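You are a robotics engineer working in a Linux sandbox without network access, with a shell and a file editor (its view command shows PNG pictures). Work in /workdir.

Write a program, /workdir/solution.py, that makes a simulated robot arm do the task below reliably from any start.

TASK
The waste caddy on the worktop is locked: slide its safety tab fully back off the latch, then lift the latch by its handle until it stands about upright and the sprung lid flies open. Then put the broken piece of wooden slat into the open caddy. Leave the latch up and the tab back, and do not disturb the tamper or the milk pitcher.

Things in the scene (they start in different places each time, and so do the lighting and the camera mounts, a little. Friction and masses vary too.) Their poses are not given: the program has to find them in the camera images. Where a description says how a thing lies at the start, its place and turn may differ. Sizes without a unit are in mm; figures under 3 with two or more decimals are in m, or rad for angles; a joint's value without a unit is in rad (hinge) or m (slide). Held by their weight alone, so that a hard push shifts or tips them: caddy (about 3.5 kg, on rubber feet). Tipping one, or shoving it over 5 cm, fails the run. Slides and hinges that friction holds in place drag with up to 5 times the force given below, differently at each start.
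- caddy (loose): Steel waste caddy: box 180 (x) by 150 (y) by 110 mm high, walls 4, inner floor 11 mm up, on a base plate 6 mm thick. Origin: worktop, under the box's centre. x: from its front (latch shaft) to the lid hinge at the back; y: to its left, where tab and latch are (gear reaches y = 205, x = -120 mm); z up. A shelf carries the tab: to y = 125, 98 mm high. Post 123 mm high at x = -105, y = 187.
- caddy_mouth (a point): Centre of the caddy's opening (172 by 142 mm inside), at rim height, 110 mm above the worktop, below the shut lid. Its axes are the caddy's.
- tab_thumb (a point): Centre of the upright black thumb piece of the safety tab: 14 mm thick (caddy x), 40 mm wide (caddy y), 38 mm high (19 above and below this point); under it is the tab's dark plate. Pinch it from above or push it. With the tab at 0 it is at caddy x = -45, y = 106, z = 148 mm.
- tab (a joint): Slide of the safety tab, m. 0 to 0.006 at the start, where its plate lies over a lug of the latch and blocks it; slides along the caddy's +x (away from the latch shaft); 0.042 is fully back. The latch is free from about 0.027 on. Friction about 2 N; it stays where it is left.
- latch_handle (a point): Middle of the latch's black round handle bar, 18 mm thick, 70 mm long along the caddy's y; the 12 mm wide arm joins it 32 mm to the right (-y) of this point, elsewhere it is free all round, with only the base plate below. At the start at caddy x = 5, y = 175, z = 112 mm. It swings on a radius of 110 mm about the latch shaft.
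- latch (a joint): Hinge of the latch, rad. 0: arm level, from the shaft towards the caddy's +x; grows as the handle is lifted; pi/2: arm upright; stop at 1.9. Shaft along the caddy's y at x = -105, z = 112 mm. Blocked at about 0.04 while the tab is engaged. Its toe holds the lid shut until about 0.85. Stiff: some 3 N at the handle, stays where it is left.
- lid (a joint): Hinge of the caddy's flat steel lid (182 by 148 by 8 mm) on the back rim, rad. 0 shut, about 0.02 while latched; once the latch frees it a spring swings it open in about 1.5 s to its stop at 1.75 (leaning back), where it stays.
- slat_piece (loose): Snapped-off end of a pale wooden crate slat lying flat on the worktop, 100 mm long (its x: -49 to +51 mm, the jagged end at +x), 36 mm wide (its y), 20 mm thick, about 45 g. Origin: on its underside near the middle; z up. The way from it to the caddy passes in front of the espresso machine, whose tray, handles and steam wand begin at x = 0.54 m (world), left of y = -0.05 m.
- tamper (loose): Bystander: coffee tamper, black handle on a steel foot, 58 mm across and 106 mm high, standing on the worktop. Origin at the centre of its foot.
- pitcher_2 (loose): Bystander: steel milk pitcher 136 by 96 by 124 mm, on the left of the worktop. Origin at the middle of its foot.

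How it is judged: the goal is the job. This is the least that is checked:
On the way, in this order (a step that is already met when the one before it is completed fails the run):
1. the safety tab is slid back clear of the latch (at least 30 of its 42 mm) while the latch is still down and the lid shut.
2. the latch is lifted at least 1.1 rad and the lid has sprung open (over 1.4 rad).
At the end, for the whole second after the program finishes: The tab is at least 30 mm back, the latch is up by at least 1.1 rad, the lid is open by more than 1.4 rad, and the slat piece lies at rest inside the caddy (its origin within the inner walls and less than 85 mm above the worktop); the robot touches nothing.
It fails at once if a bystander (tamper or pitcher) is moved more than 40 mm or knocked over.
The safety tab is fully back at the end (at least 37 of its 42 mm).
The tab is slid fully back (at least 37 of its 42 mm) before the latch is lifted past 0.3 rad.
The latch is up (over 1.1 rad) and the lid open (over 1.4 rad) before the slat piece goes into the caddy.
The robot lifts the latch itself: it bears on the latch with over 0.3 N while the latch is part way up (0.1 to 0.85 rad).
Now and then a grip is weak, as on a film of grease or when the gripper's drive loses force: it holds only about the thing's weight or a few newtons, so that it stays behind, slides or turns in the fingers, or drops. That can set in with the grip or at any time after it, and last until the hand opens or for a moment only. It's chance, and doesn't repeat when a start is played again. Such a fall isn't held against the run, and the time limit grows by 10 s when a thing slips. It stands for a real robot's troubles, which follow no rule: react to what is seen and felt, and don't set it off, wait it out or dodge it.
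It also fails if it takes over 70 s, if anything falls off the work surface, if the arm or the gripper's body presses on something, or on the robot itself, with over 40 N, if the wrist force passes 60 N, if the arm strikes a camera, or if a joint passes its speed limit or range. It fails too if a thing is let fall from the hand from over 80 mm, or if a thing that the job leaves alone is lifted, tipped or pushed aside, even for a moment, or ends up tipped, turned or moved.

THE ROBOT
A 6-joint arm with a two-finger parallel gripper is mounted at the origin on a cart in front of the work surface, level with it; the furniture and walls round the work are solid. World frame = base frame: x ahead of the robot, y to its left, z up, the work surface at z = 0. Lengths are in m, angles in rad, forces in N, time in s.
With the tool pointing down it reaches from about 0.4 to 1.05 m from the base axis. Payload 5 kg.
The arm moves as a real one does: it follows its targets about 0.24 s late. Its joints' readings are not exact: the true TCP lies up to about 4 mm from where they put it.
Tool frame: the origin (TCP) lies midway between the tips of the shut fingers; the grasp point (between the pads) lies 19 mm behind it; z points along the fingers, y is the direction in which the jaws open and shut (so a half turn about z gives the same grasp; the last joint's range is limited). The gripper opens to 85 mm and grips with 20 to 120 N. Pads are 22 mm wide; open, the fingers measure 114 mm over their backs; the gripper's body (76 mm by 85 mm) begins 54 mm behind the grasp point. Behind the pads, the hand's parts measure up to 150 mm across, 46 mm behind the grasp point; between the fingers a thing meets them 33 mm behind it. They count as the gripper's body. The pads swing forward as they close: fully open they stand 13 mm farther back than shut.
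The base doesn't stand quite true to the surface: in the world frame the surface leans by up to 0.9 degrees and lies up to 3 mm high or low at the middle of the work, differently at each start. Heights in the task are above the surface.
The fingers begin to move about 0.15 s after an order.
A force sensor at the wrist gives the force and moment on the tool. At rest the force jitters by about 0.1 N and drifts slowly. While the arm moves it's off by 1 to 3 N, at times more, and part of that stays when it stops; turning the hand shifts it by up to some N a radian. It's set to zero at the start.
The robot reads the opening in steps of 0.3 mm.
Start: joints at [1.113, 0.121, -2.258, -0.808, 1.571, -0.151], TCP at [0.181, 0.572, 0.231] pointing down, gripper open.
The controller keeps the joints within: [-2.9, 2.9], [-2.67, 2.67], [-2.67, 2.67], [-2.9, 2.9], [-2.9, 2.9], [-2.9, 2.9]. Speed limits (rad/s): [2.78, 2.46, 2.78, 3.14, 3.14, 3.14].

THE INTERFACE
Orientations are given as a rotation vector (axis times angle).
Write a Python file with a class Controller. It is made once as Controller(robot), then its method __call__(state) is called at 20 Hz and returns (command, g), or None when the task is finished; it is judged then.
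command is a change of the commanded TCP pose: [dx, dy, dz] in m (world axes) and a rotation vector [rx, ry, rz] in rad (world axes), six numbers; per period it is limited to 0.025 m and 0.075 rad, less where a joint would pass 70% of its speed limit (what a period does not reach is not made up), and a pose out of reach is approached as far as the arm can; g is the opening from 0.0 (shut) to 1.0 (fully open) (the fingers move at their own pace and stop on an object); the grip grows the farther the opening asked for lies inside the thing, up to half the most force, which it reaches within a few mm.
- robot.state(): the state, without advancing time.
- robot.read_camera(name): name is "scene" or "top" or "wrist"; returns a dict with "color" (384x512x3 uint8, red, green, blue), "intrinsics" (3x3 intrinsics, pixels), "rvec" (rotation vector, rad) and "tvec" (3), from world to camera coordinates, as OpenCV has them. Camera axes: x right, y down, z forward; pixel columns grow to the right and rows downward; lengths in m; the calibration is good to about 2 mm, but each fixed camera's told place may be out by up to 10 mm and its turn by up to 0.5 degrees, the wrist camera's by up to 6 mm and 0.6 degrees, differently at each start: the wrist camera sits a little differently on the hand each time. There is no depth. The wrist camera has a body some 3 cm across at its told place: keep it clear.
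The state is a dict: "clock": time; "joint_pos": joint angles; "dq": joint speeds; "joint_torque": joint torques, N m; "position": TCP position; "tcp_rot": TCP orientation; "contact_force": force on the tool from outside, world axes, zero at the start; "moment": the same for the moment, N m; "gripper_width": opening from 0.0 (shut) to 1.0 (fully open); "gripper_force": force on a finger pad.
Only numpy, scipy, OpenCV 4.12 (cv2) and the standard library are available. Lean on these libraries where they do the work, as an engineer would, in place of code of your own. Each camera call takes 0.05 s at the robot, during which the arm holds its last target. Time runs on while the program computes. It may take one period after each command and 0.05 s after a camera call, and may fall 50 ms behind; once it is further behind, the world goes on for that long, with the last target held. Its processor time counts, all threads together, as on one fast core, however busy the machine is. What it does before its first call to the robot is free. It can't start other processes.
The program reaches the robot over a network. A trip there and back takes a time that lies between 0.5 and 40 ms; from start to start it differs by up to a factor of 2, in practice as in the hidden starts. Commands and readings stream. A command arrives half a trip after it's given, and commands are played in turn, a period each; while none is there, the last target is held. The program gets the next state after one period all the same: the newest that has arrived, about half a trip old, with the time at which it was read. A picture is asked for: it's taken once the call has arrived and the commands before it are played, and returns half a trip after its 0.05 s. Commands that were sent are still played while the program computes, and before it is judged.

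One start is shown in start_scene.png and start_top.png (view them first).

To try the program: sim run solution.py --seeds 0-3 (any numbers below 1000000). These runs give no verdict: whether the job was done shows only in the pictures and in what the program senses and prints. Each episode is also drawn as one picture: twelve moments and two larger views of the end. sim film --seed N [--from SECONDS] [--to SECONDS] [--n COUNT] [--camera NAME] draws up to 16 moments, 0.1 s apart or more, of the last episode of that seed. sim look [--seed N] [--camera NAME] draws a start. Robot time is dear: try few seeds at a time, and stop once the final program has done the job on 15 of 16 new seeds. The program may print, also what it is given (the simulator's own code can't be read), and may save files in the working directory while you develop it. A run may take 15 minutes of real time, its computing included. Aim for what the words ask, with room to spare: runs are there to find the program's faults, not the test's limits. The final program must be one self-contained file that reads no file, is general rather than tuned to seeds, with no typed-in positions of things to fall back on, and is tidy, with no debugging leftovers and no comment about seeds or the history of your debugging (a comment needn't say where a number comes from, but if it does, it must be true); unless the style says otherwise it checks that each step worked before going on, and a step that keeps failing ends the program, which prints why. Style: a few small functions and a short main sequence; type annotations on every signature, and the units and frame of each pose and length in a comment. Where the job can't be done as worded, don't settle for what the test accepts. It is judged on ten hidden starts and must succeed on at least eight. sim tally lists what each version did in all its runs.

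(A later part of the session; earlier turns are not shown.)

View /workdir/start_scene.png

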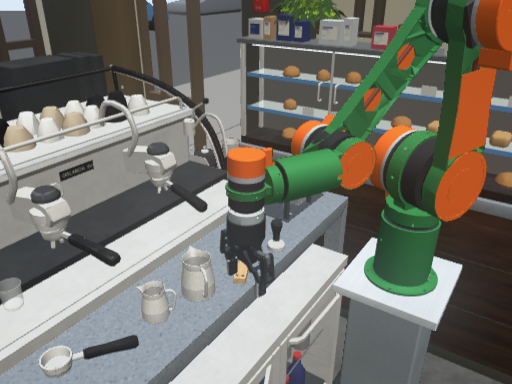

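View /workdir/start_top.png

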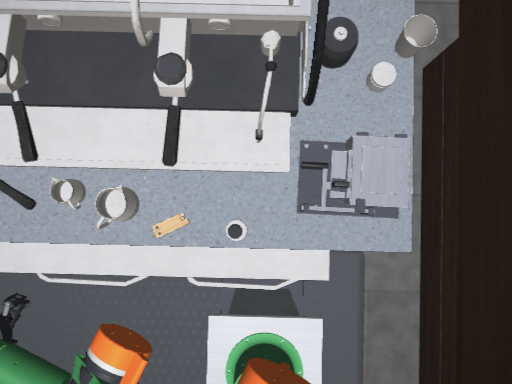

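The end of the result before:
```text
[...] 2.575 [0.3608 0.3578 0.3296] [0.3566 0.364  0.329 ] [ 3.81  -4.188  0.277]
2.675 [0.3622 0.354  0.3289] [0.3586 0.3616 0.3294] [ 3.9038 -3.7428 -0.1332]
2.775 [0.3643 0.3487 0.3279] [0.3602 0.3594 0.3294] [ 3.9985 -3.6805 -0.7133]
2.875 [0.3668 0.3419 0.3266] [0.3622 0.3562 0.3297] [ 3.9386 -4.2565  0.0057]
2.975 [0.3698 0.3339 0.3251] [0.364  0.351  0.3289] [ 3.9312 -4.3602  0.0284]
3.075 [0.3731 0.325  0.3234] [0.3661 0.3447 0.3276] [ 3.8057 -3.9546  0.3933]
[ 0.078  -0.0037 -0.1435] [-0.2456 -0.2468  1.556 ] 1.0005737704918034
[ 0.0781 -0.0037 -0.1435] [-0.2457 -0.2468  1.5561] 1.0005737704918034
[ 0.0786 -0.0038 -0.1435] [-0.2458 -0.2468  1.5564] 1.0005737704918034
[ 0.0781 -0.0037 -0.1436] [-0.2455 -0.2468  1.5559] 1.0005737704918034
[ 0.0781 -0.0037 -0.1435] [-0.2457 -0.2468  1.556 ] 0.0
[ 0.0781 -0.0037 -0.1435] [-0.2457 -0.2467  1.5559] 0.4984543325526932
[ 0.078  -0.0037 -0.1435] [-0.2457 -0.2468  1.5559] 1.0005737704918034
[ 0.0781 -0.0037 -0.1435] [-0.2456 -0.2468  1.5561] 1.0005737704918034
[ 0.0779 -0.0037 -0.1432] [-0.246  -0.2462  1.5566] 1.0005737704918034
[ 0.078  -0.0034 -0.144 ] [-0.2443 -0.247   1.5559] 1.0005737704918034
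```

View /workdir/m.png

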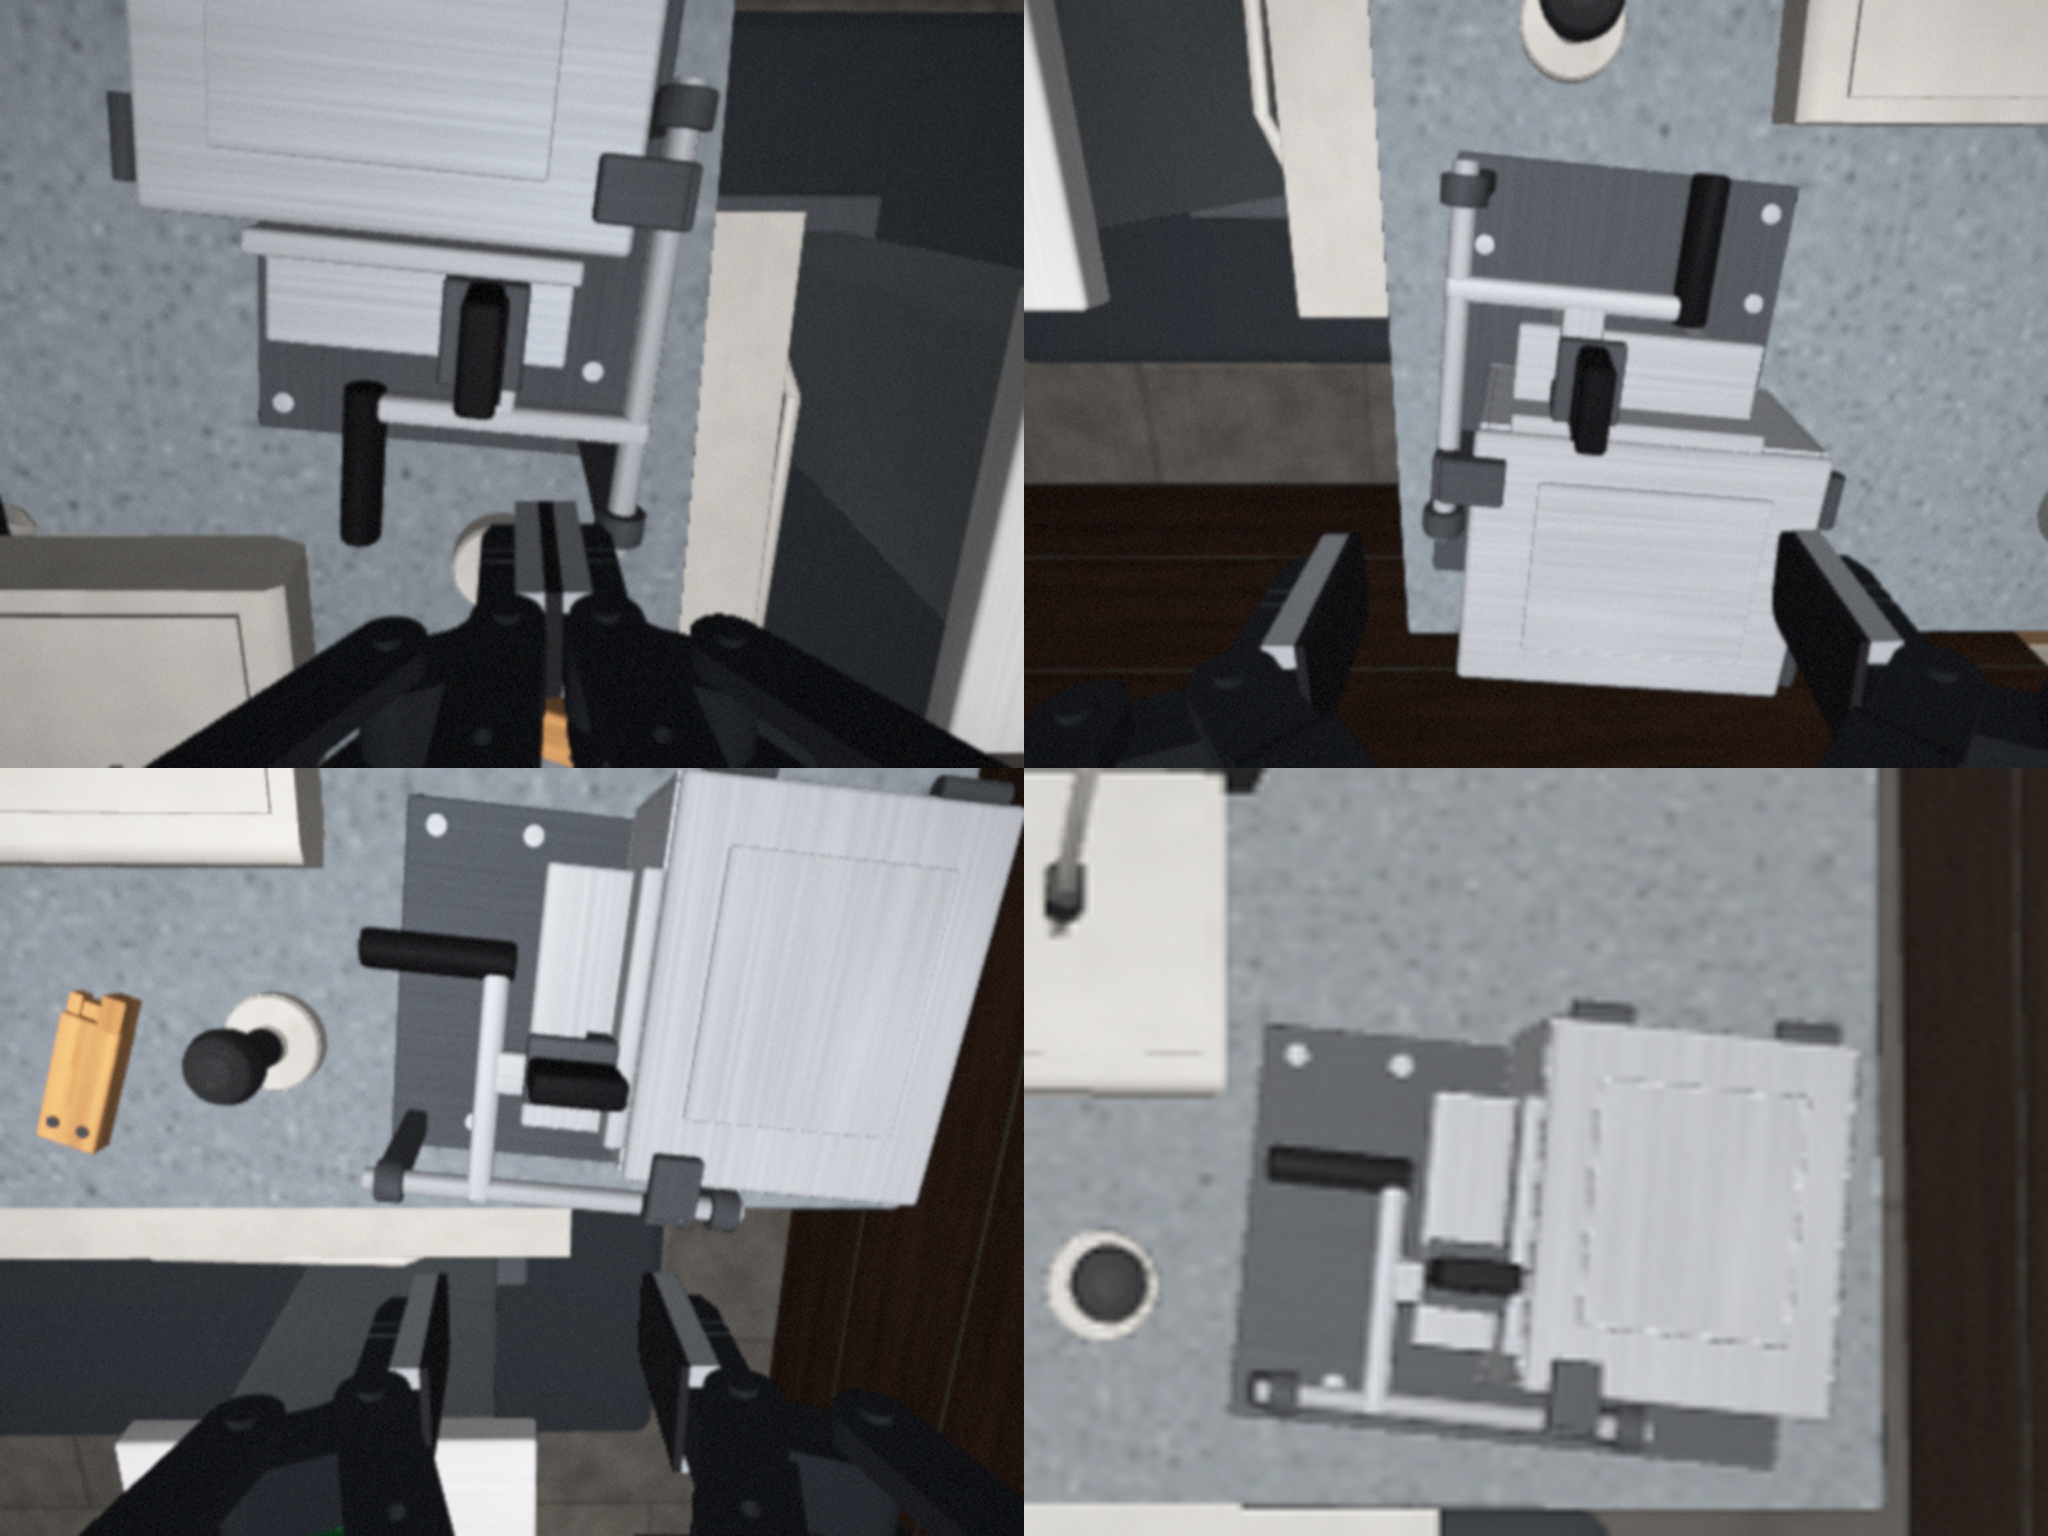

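```bash
cd /workdir; mkdir -p tops; time (for s in $(seq 0 47); do f=$(sim look --seed $s --camera top | sed 's/picture: //'); cp $f tops/$s.png; rm -f $f; done); python3 -c "
import cv2,numpy as np
im=[cv2.imread(f'tops/{i}.png')[110:280,70:450] for i in range(48)]
cv2.imwrite('m.png',np.vstack([np.hstack(im[i:i+5]) for i in range(0,45,5)]))"
```

View /workdir/m.png

```text

real	1m23.353s
user	0m1.328s
sys	0m0.351s
```

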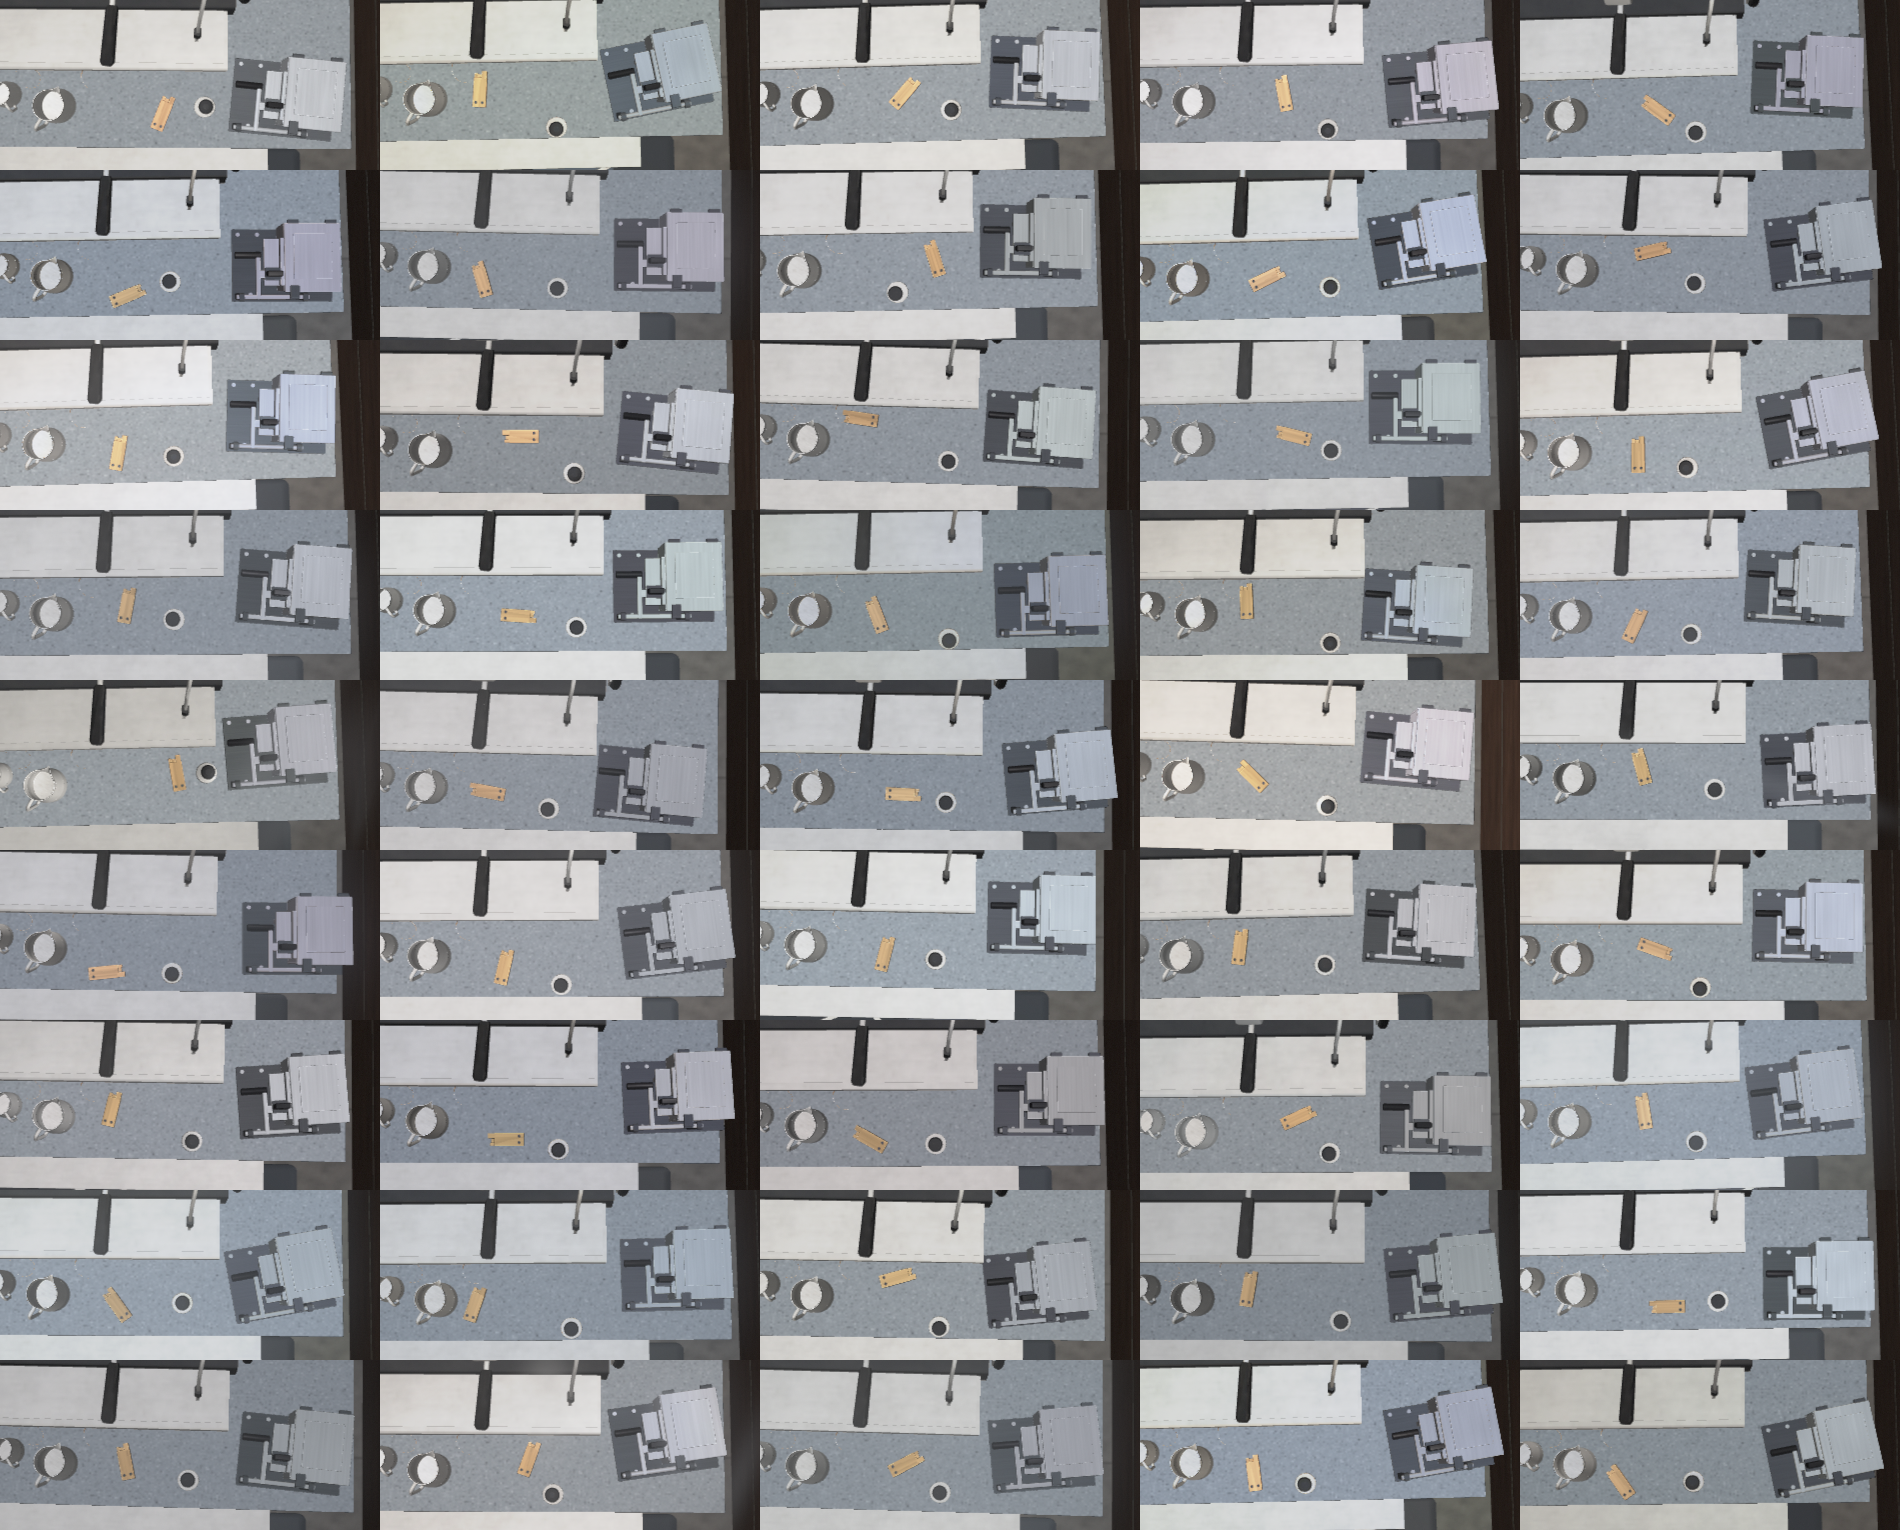

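```bash
cd /workdir; cat > ba.py <<'E'
import numpy as np,pickle,cv2
from scipy.spatial.transform import Rotation as R
from scipy.optimize import least_squares
np.set_printoptions(precision=4,suppress=True,linewidth=150)
log,im=pickle.load(open('d/p1.pkl','rb'))
def ray(c,uv):
    Rm=R.from_rotvec(c['rvec']).as_matrix(); d=Rm.T@np.linalg.solve(c['intrinsics'],[*uv,1]); return -Rm.T@c['tvec'],d/np.linalg.norm(d)
def tri(obs):
    A=np.zeros((3,3));b=np.zeros(3)
    for c,uv in obs:
        o,d=ray(c,uv);M=np.eye(3)-np.outer(d,d);A+=M;b+=M@o
    return np.linalg.solve(A,b)
W=lambda i:im[i]['wrist'];T=im[0]['top'];S=im[0]['scene']
print('porta tip',tri([(W(1),(103,240)),(T,(179,175))]))
print('wand tip',tri([(W(2),(79,279)),(T,(267,152))]))
print('tray corner top',tri([(W(2),(160,196)),(W(5),(151,47)),(W(6),(387,61))]),tri([(W(4),(142,294)),(W(5),(151,47)),(W(6),(387,61))]))
print('tray corner bot',tri([(W(4),(152,272)),(W(5),(161,49)),(W(6),(375,62))]))
print('tamper top',tri([(W(2),(250,234)),(W(5),(112,149)),(W(7),(181,105))]))
print('tamper foot',tri([(W(2),(251,209)),(W(5),(138,137)),(W(7),(211,86))]))
print('pitcher rim',tri([(W(1),(229,346)),(T,(120,215))]))
h=tri([(W(4),(182,232)),(W(5),(219,92)),(W(6),(339,125))]);print('handle',h)
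yaw=np.radians(-4.3);Rc=R.from_euler('z',yaw);o=h-Rc.apply([.005,.175,.112]);print(o)
out=[]
for i in (4,5,6):
  row=[]
  for z in (.006,.112):
    xs=np.arange(120,-140,-.4);ys=np.arange(230,-100,-.4)
    X,Y=np.meshgrid(xs,ys,indexing='ij');P=Rc.apply(np.c_[X.ravel()/1e3,Y.ravel()/1e3,0*X.ravel()+z])+o
    c=W(i);q=(R.from_rotvec(c['rvec']).apply(P)+c['tvec'])@c['intrinsics'].T;uv=(q[:,:2]/q[:,2:]).astype('f4').reshape(*X.shape,2)
    r=cv2.remap(c['color'][...,::-1].copy(),uv,None,cv2.INTER_CUBIC)
    for x in range(-120,121,20):cv2.putText(r,f'{x}',(0,int((120-x)*2.5)),0,.4,(0,0,255));r[int((120-x)*2.5),::6]=(0,0,255)
    for y in range(-80,221,20):cv2.putText(r,f'{y}',(int((230-y)*2.5),640),0,.4,(0,0,255));r[::6,int((230-y)*2.5)]=(0,0,255)
    row.append(r)
  out.append(np.hstack(row))
cv2.imwrite('m.png',np.vstack(out))
E
python3 ba.py
```

View /workdir/m.png

```text
porta tip [0.5571 0.2491 0.1767]
wand tip [0.6195 0.0284 0.1471]
tray corner top [ 0.5378 -0.0581  0.1434] [ 0.5407 -0.0589  0.137 ]
tray corner bot [ 0.542  -0.0583  0.1024]
tamper top [ 0.452  -0.0021  0.105 ]
tamper foot [ 0.4523 -0.0013  0.0269]
pitcher rim [0.4588 0.4031 0.1299]
handle [ 0.5057 -0.1119  0.1318]
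[ 0.4876 -0.2861  0.0198]
```

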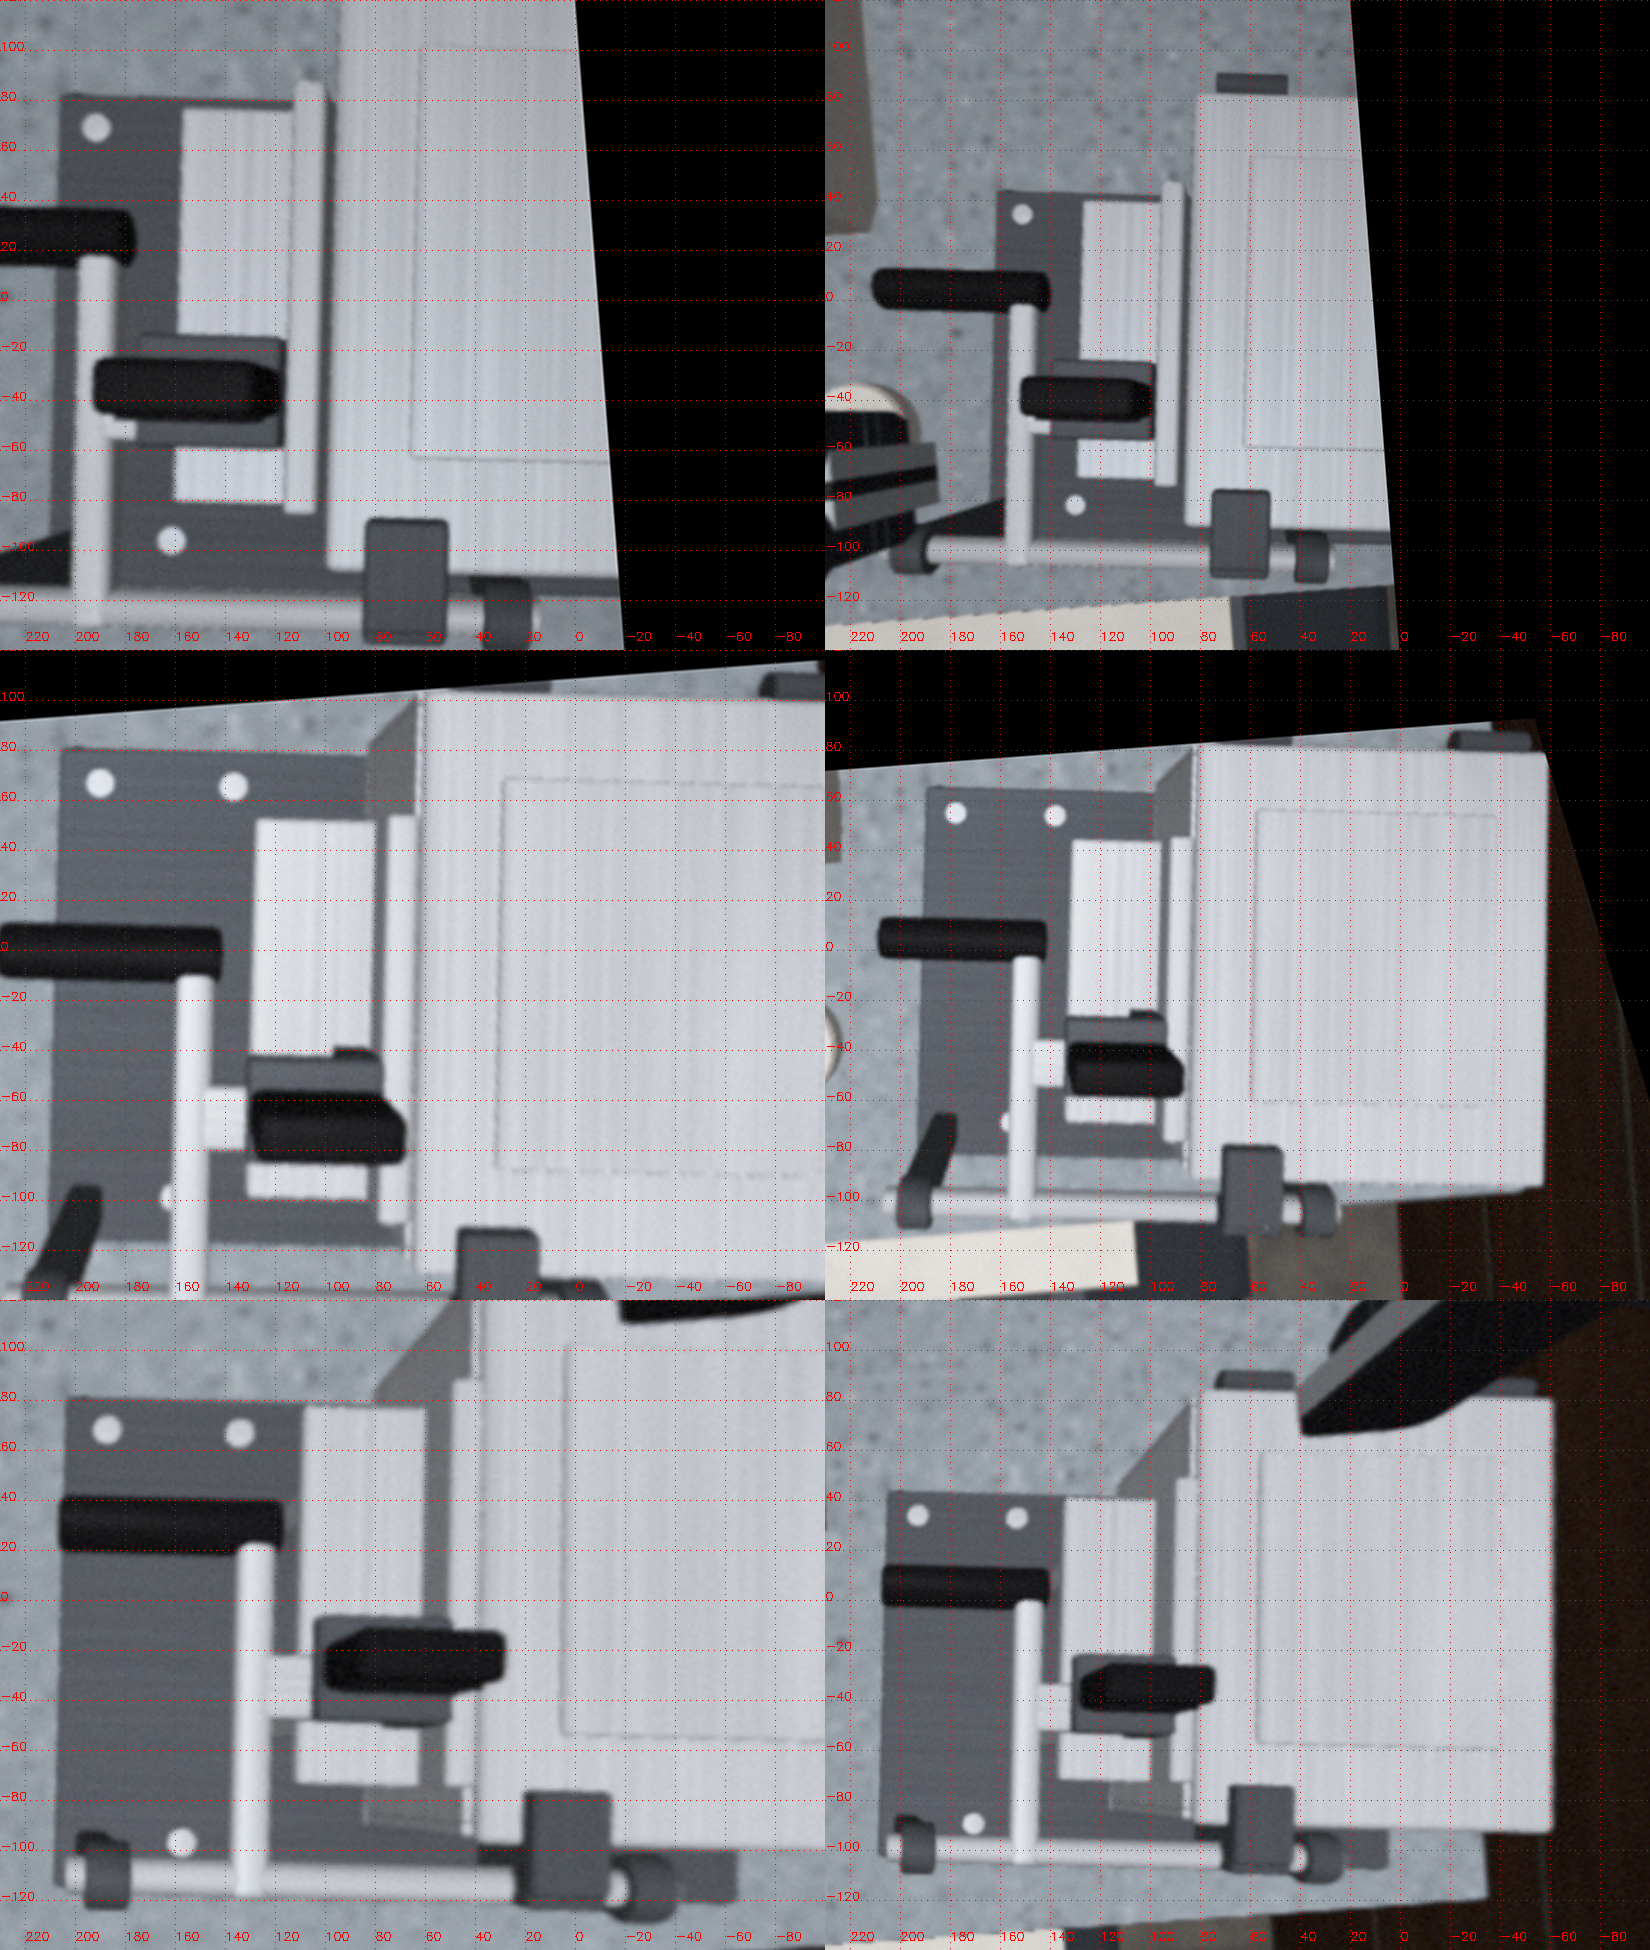

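```bash
cd /workdir; cat > fit0.py <<'E'
import numpy as np,pickle,cv2
from scipy.spatial.transform import Rotation as R
from scipy.optimize import least_squares
from scipy.ndimage import map_coordinates
np.set_printoptions(precision=4,suppress=True,linewidth=150)
log,im=pickle.load(open('d/p1.pkl','rb'))
D=dict(px1=85,px0=-120,py=205,sx0=-75,sx1=45,rs=6,ra=6,rh=9,lx=-4,lz=118,ty0=38,ty1=66,tx=-80,tz=126,tab=3,th=0,la=0.02)
def model(d):
    g=type('o',(),d);E=[]
    def e(a,b,s,r=0,h=(0,0,0)):E.append((np.array(a,float),np.array(b,float),s,r,np.array(h)))
    def cyl(a,b,s,r,h=(0,0,0)):e(a,b,s,r,h);e(b,a,s,r,h)
    # seen from above normal = t x up (right of travel); s=+1 right side brighter
    e((g.px1,85,6),(g.px1,200,6),1);e((80,g.py,6),(-95,g.py,6),1);e((g.px0,170,6),(g.px0,-60,6),1)
    e((g.sx1,98,98),(g.sx1,123,98),-1);e((42,125,98),(-20,125,98),-1);e((g.sx0,123,98),(g.sx0,98,98),-1)
    cyl((-105,70,112),(-105,132,112),-1,g.rs);cyl((-105,153,112),(-105,175,112),-1,g.rs)
    L=lambda r,y:(-105+r*np.cos(g.th),y,112+r*np.sin(g.th))
    cyl(L(12,143),L(95,143),-1,g.ra);cyl(L(110,153),L(110,205),1,g.rh)
    cyl((-45+g.tab,90,148),(-45+g.tab,122,148),1,0,(7,0,19))
    Z=lambda x:g.lz+(90-x)*g.la
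    a,b=g.lx-91,g.lx+91
    e((a,15,Z(a)),(a,-70,Z(a)),-1);e((a+4,-74,Z(a)),(b-4,-74,Z(b)),-1);e((b,-35,Z(b)),(b,35,Z(b)),-1)
    e((b,42,Z(b)),(b,68,Z(b)),-1);e((b,-68,Z(b)),(b,-42,Z(b)),-1)
    e((g.tx,g.ty0+2,g.tz),(g.tx,g.ty1-2,g.tz),1);e((g.tx-2,g.ty1,g.tz),(-110,g.ty1,g.tz),1);e((-110,g.ty0,g.tz),(g.tx-2,g.ty0,g.tz),1)
    return E
N=10
def proj(E,c,x):
    Rm=R.from_rotvec(x[9:12])*R.from_rotvec(c['rvec']);t=R.from_rotvec(x[9:12]).apply(c['tvec'])+x[6:9]
    Rc=Rm*R.from_rotvec(x[3:6]);tc=Rm.apply(x[:3])+t;eye=-Rc.inv().apply(tc)*1e3
    P=[];Nn=[];S=[]
    for a,b,s,r,h in E:
        p=np.linspace(a,b,N);n=np.cross(b-a,eye-a);n/=np.linalg.norm(n)
        P.append(p+n*(r+np.abs(n)@h));Nn.append(np.tile(n*s,(N,1)))
    P=np.vstack(P);Nn=np.vstack(Nn)
    K=c['intrinsics'].copy();K[0,0]*=1+x[12];K[1,1]*=1+x[12]
    def f(P):
        q=Rc.apply(P/1e3)+tc;q=q/q[:,2:];q[:,:2]*=1+x[13]*(q[:,:2]**2).sum(1,keepdims=True);return (q@K.T)[:,:2]
    uv=f(P);n=f(P+Nn*.1)-uv;return uv,n/np.linalg.norm(n,axis=1,keepdims=True)
V=[im[i]['wrist'] for i in (2,3,5,6,7,8,9)]
G=[cv2.GaussianBlur(np.sqrt(cv2.cvtColor(c['color'],cv2.COLOR_RGB2GRAY).astype('f4')),(0,0),.7) for c in V]
x=np.r_[.487,-.277,.005,0,0,np.radians(-5.3),np.zeros(8),list(D.values())]
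for it,w in enumerate((12,10,8,5,4,3,3,2,2,2)):
    E=model(dict(zip(D,x[14:])));M=[]
    for c,g in zip(V,G):
        uv,n=proj(E,c,x);s=np.arange(-w,w+.01,.25);q=uv[:,None]+s[:,None]*n[:,None]
        pr=np.gradient(map_coordinates(g,[q[...,1],q[...,0]],order=3,mode='nearest'),axis=1)*4
        k=pr.argmax(1);ok=(pr.max(1)>.3)&(k>0)&(k<len(s)-1)&(uv>3).all(1)&(uv[:,0]<508)&(uv[:,1]<330)
        M.append((uv+s[k,None]*n,n,ok))
    def res(x):
        E=model(dict(zip(D,x[14:])))
        sg=np.ones(len(D))*(5 if it>2 else .1);sg[-2:]=.02
        return np.concatenate([(((proj(E,c,x)[0]-m)*n).sum(1))[ok] for c,(m,n,ok) in zip(V,M)]+[x[6:9]/.01,x[9:12]/.02,x[12:14]/(.03 if it>4 else 1e-4),(x[14:]-list(D.values()))/sg*.3])
    s=least_squares(res,x,loss='cauchy',f_scale=max(w/6,.4),x_scale='jac',max_nfev=15);x=s.x
    print(w,len(s.fun),np.median(abs(s.fun)),x[:14])
print({k:round(v,2) for k,v in zip(D,x[14:])})
out=[]
for c in V[:6]:
    I=cv2.resize(c['color'][...,::-1],None,fx=1.5,fy=1.5,interpolation=cv2.INTER_CUBIC)
    for u in proj(model(dict(zip(D,x[14:]))),c,x)[0]:cv2.circle(I,tuple(np.round(((u+.5)*1.5-.5)*16).astype(int)),16,(0,0,255),-1,cv2.LINE_AA,4)
    out.append(I)
cv2.imwrite('m.png',np.vstack([np.hstack(out[i:i+2]) for i in (0,2,4)]))
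E
time python3 fit0.py
```

View /workdir/m.png

```text
12 1323 0.34764227652790664 [ 0.4845 -0.2794  0.0005 -0.0098  0.0241 -0.1007  0.004   0.0056 -0.0013  0.0001 -0.0104 -0.0024 -0.     -0.    ]
10 1322 0.34246038457946343 [ 0.4831 -0.2794  0.0005 -0.0098  0.0377 -0.0996  0.0036  0.0053 -0.001  -0.0011 -0.0094 -0.0019  0.     -0.    ]
8 1319 0.2918085468656341 [ 0.4834 -0.2793  0.0004 -0.0086  0.0344 -0.1004  0.0037  0.0052 -0.0009 -0.0014 -0.0096 -0.0021  0.     -0.    ]
5 1319 0.28188869012567186 [ 0.4838 -0.279  -0.0001 -0.006   0.0304 -0.1005  0.0036  0.0051 -0.0011 -0.0017 -0.0094 -0.0019  0.     -0.    ]
4 1313 0.25263579759059845 [ 0.4839 -0.279  -0.0003 -0.0053  0.0293 -0.1006  0.0036  0.0051 -0.0011 -0.0016 -0.0093 -0.002   0.     -0.    ]
3 1293 0.2512949088662044 [ 0.484  -0.2788 -0.0007 -0.0035  0.0287 -0.1002  0.0037  0.0051  0.0009 -0.0017 -0.0096 -0.0019  0.0066  0.0006]
3 1289 0.2569667951281147 [ 0.484  -0.2788 -0.0006 -0.0037  0.0292 -0.1003  0.0036  0.0051  0.0009 -0.0016 -0.0094 -0.0018  0.0066  0.0001]
2 1266 0.23916726424961543 [ 0.4841 -0.2785 -0.0013 -0.0008  0.0278 -0.1003  0.0036  0.0051  0.0006 -0.0017 -0.0095 -0.0021  0.0058  0.0006]
2 1260 0.24674615406864997 [ 0.4842 -0.2787 -0.001  -0.0018  0.0264 -0.1005  0.0036  0.005   0.0008 -0.0019 -0.0094 -0.0019  0.006   0.0005]
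2 1259 0.2511427359560114 [ 0.4843 -0.2787 -0.0011 -0.002   0.0259 -0.1001  0.0036  0.0052  0.0006 -0.0015 -0.0096 -0.0019  0.0057 -0.0001]
{'px1': np.float64(88.08), 'px0': np.float64(-116.92), 'py': np.float64(203.65), 'sx0': np.float64(-74.41), 'sx1': np.float64(50.55), 'rs': np.float64(4.82), 'ra': np.float64(5.63), 'rh': np.float64(8.5), 'lx': np.float64(-1.1), 'lz': np.float64(118.28), 'ty0': np.float64(36.88), 'ty1': np.float64(61.63), 'tx': np.float64(-75.47), 'tz': np.float64(122.89), 'tab': np.float64(3.84), 'th': np.float64(0.02), 'la': np.float64(-0.01)}

real	0m20.247s
user	0m42.912s
sys	0m0.098s
```

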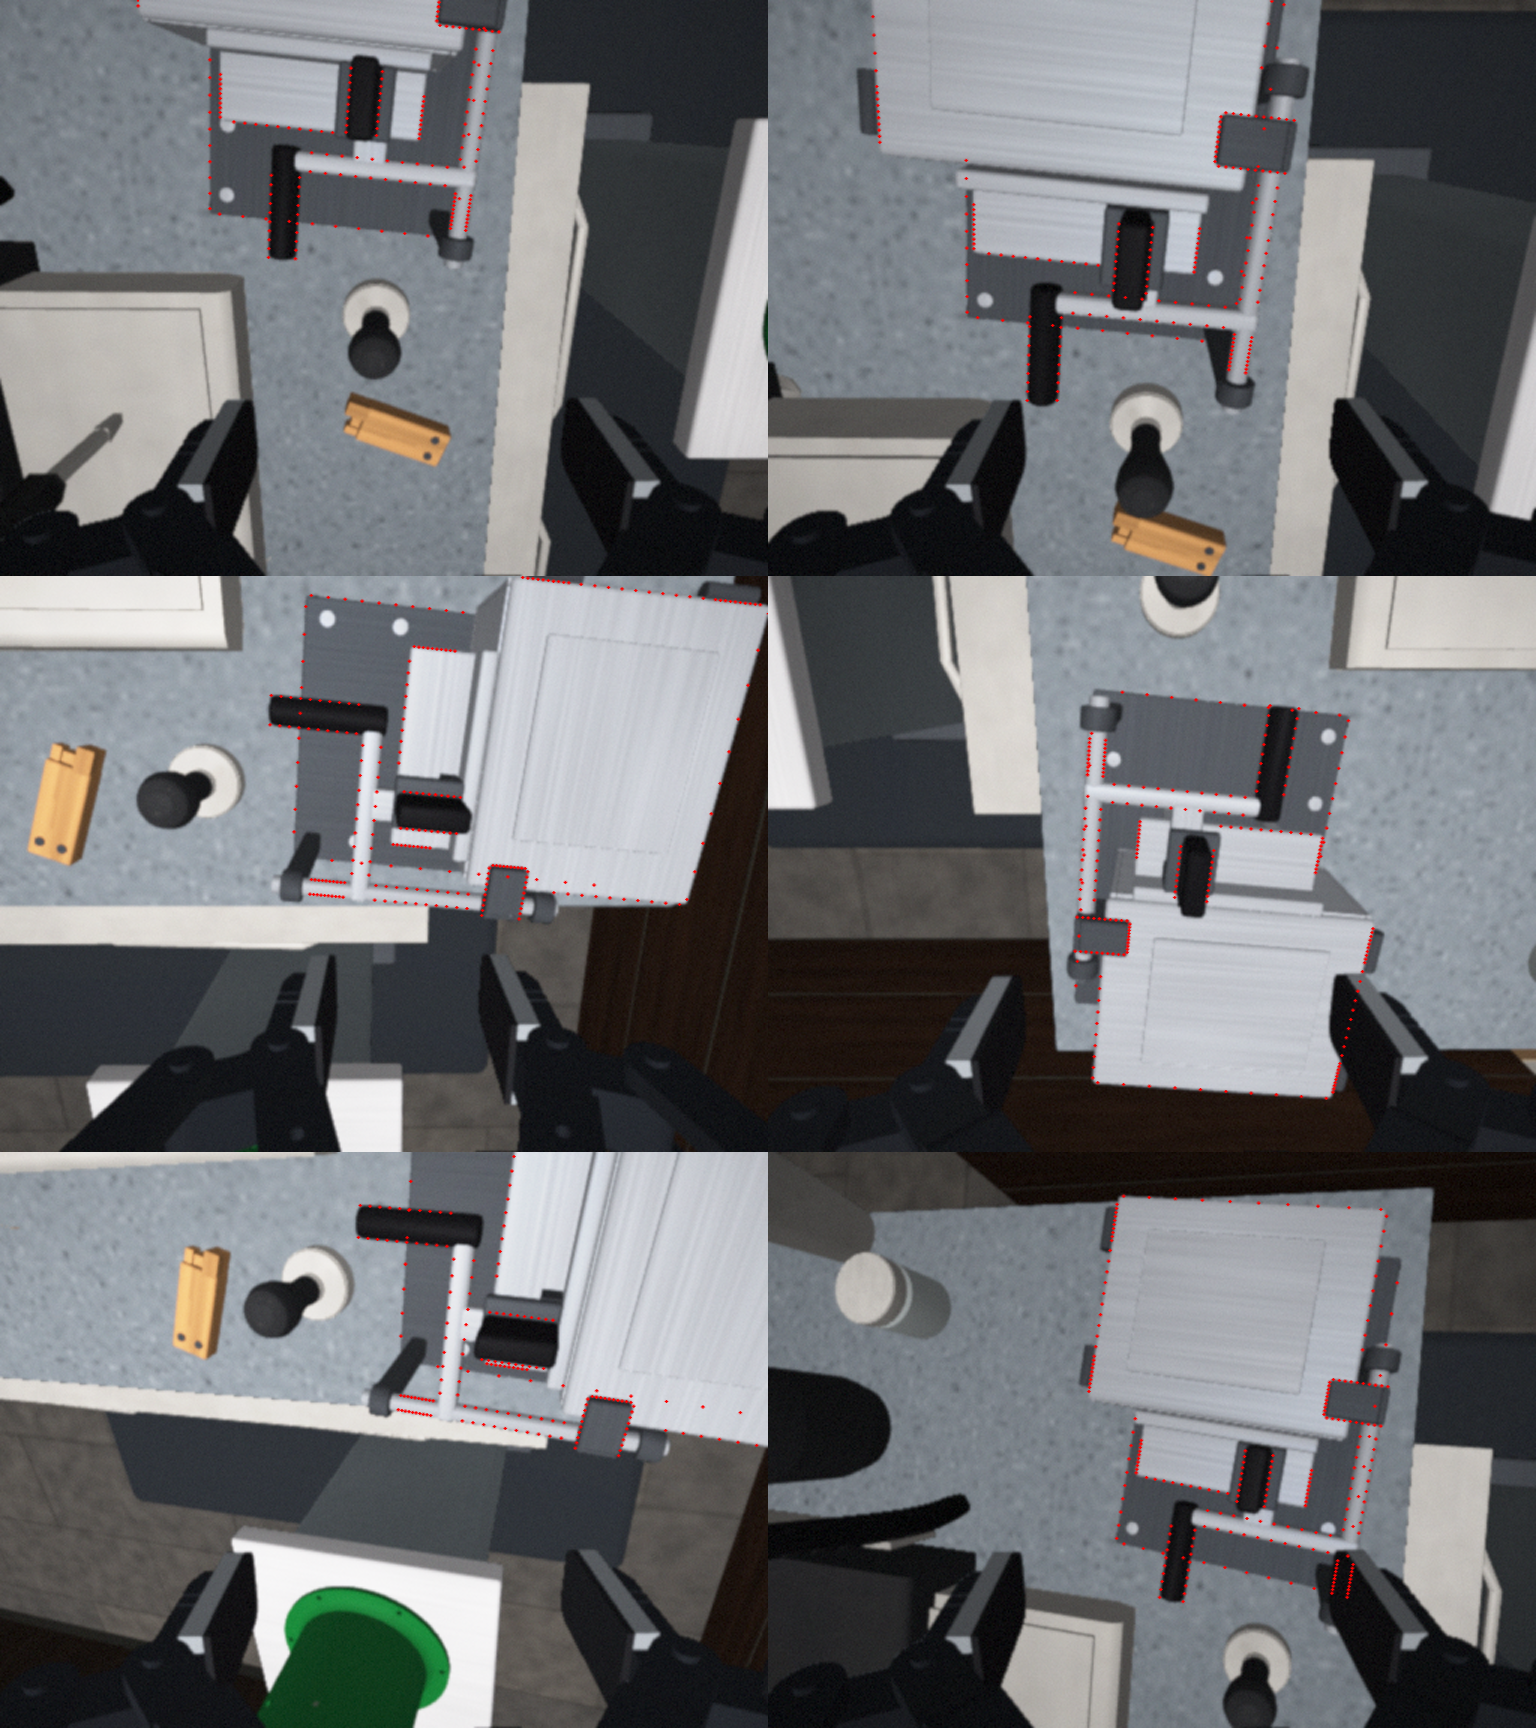

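```bash
cd /workdir; sed -i 's/sg\[-2:\]=.02/sg[-2:]=(1e-5,.01)/; s/px1=85,px0=-120/px1=90,px0=-115/; s/sx1=45,rs=6/sx1=50,rs=5/; s/lx=-4/lx=-1/;s/ty0=38,ty1=66,tx=-80,tz=126/ty0=37,ty1=62,tx=-76,tz=124/' fit0.py; python3 fit0.py | tail -2
python3 -c "
import cv2,numpy as np
im=[cv2.resize(cv2.imread(f'tops/{i}.png')[160:260,40:320],None,fx=3,fy=3,interpolation=cv2.INTER_CUBIC) for i in (20,36,12,33,7,44,21,18)]
cv2.imwrite('m.png',np.vstack([np.hstack(im[i:i+2]) for i in range(0,8,2)]))"
```

View /workdir/m.png

```text
2 1263 0.2521543662665246 [ 0.4842 -0.2787  0.0008 -0.0019  0.0285 -0.1     0.0031  0.0059  0.0018  0.0008 -0.008  -0.0014  0.0086 -0.002 ]
{'px1': np.float64(87.66), 'px0': np.float64(-116.34), 'py': np.float64(203.55), 'sx0': np.float64(-74.47), 'sx1': np.float64(50.01), 'rs': np.float64(4.7), 'ra': np.float64(5.63), 'rh': np.float64(8.54), 'lx': np.float64(-1.23), 'lz': np.float64(116.94), 'ty0': np.float64(36.76), 'ty1': np.float64(61.49), 'tx': np.float64(-75.74), 'tz': np.float64(120.21), 'tab': np.float64(3.2), 'th': np.float64(0.0), 'la': np.float64(-0.02)}
```

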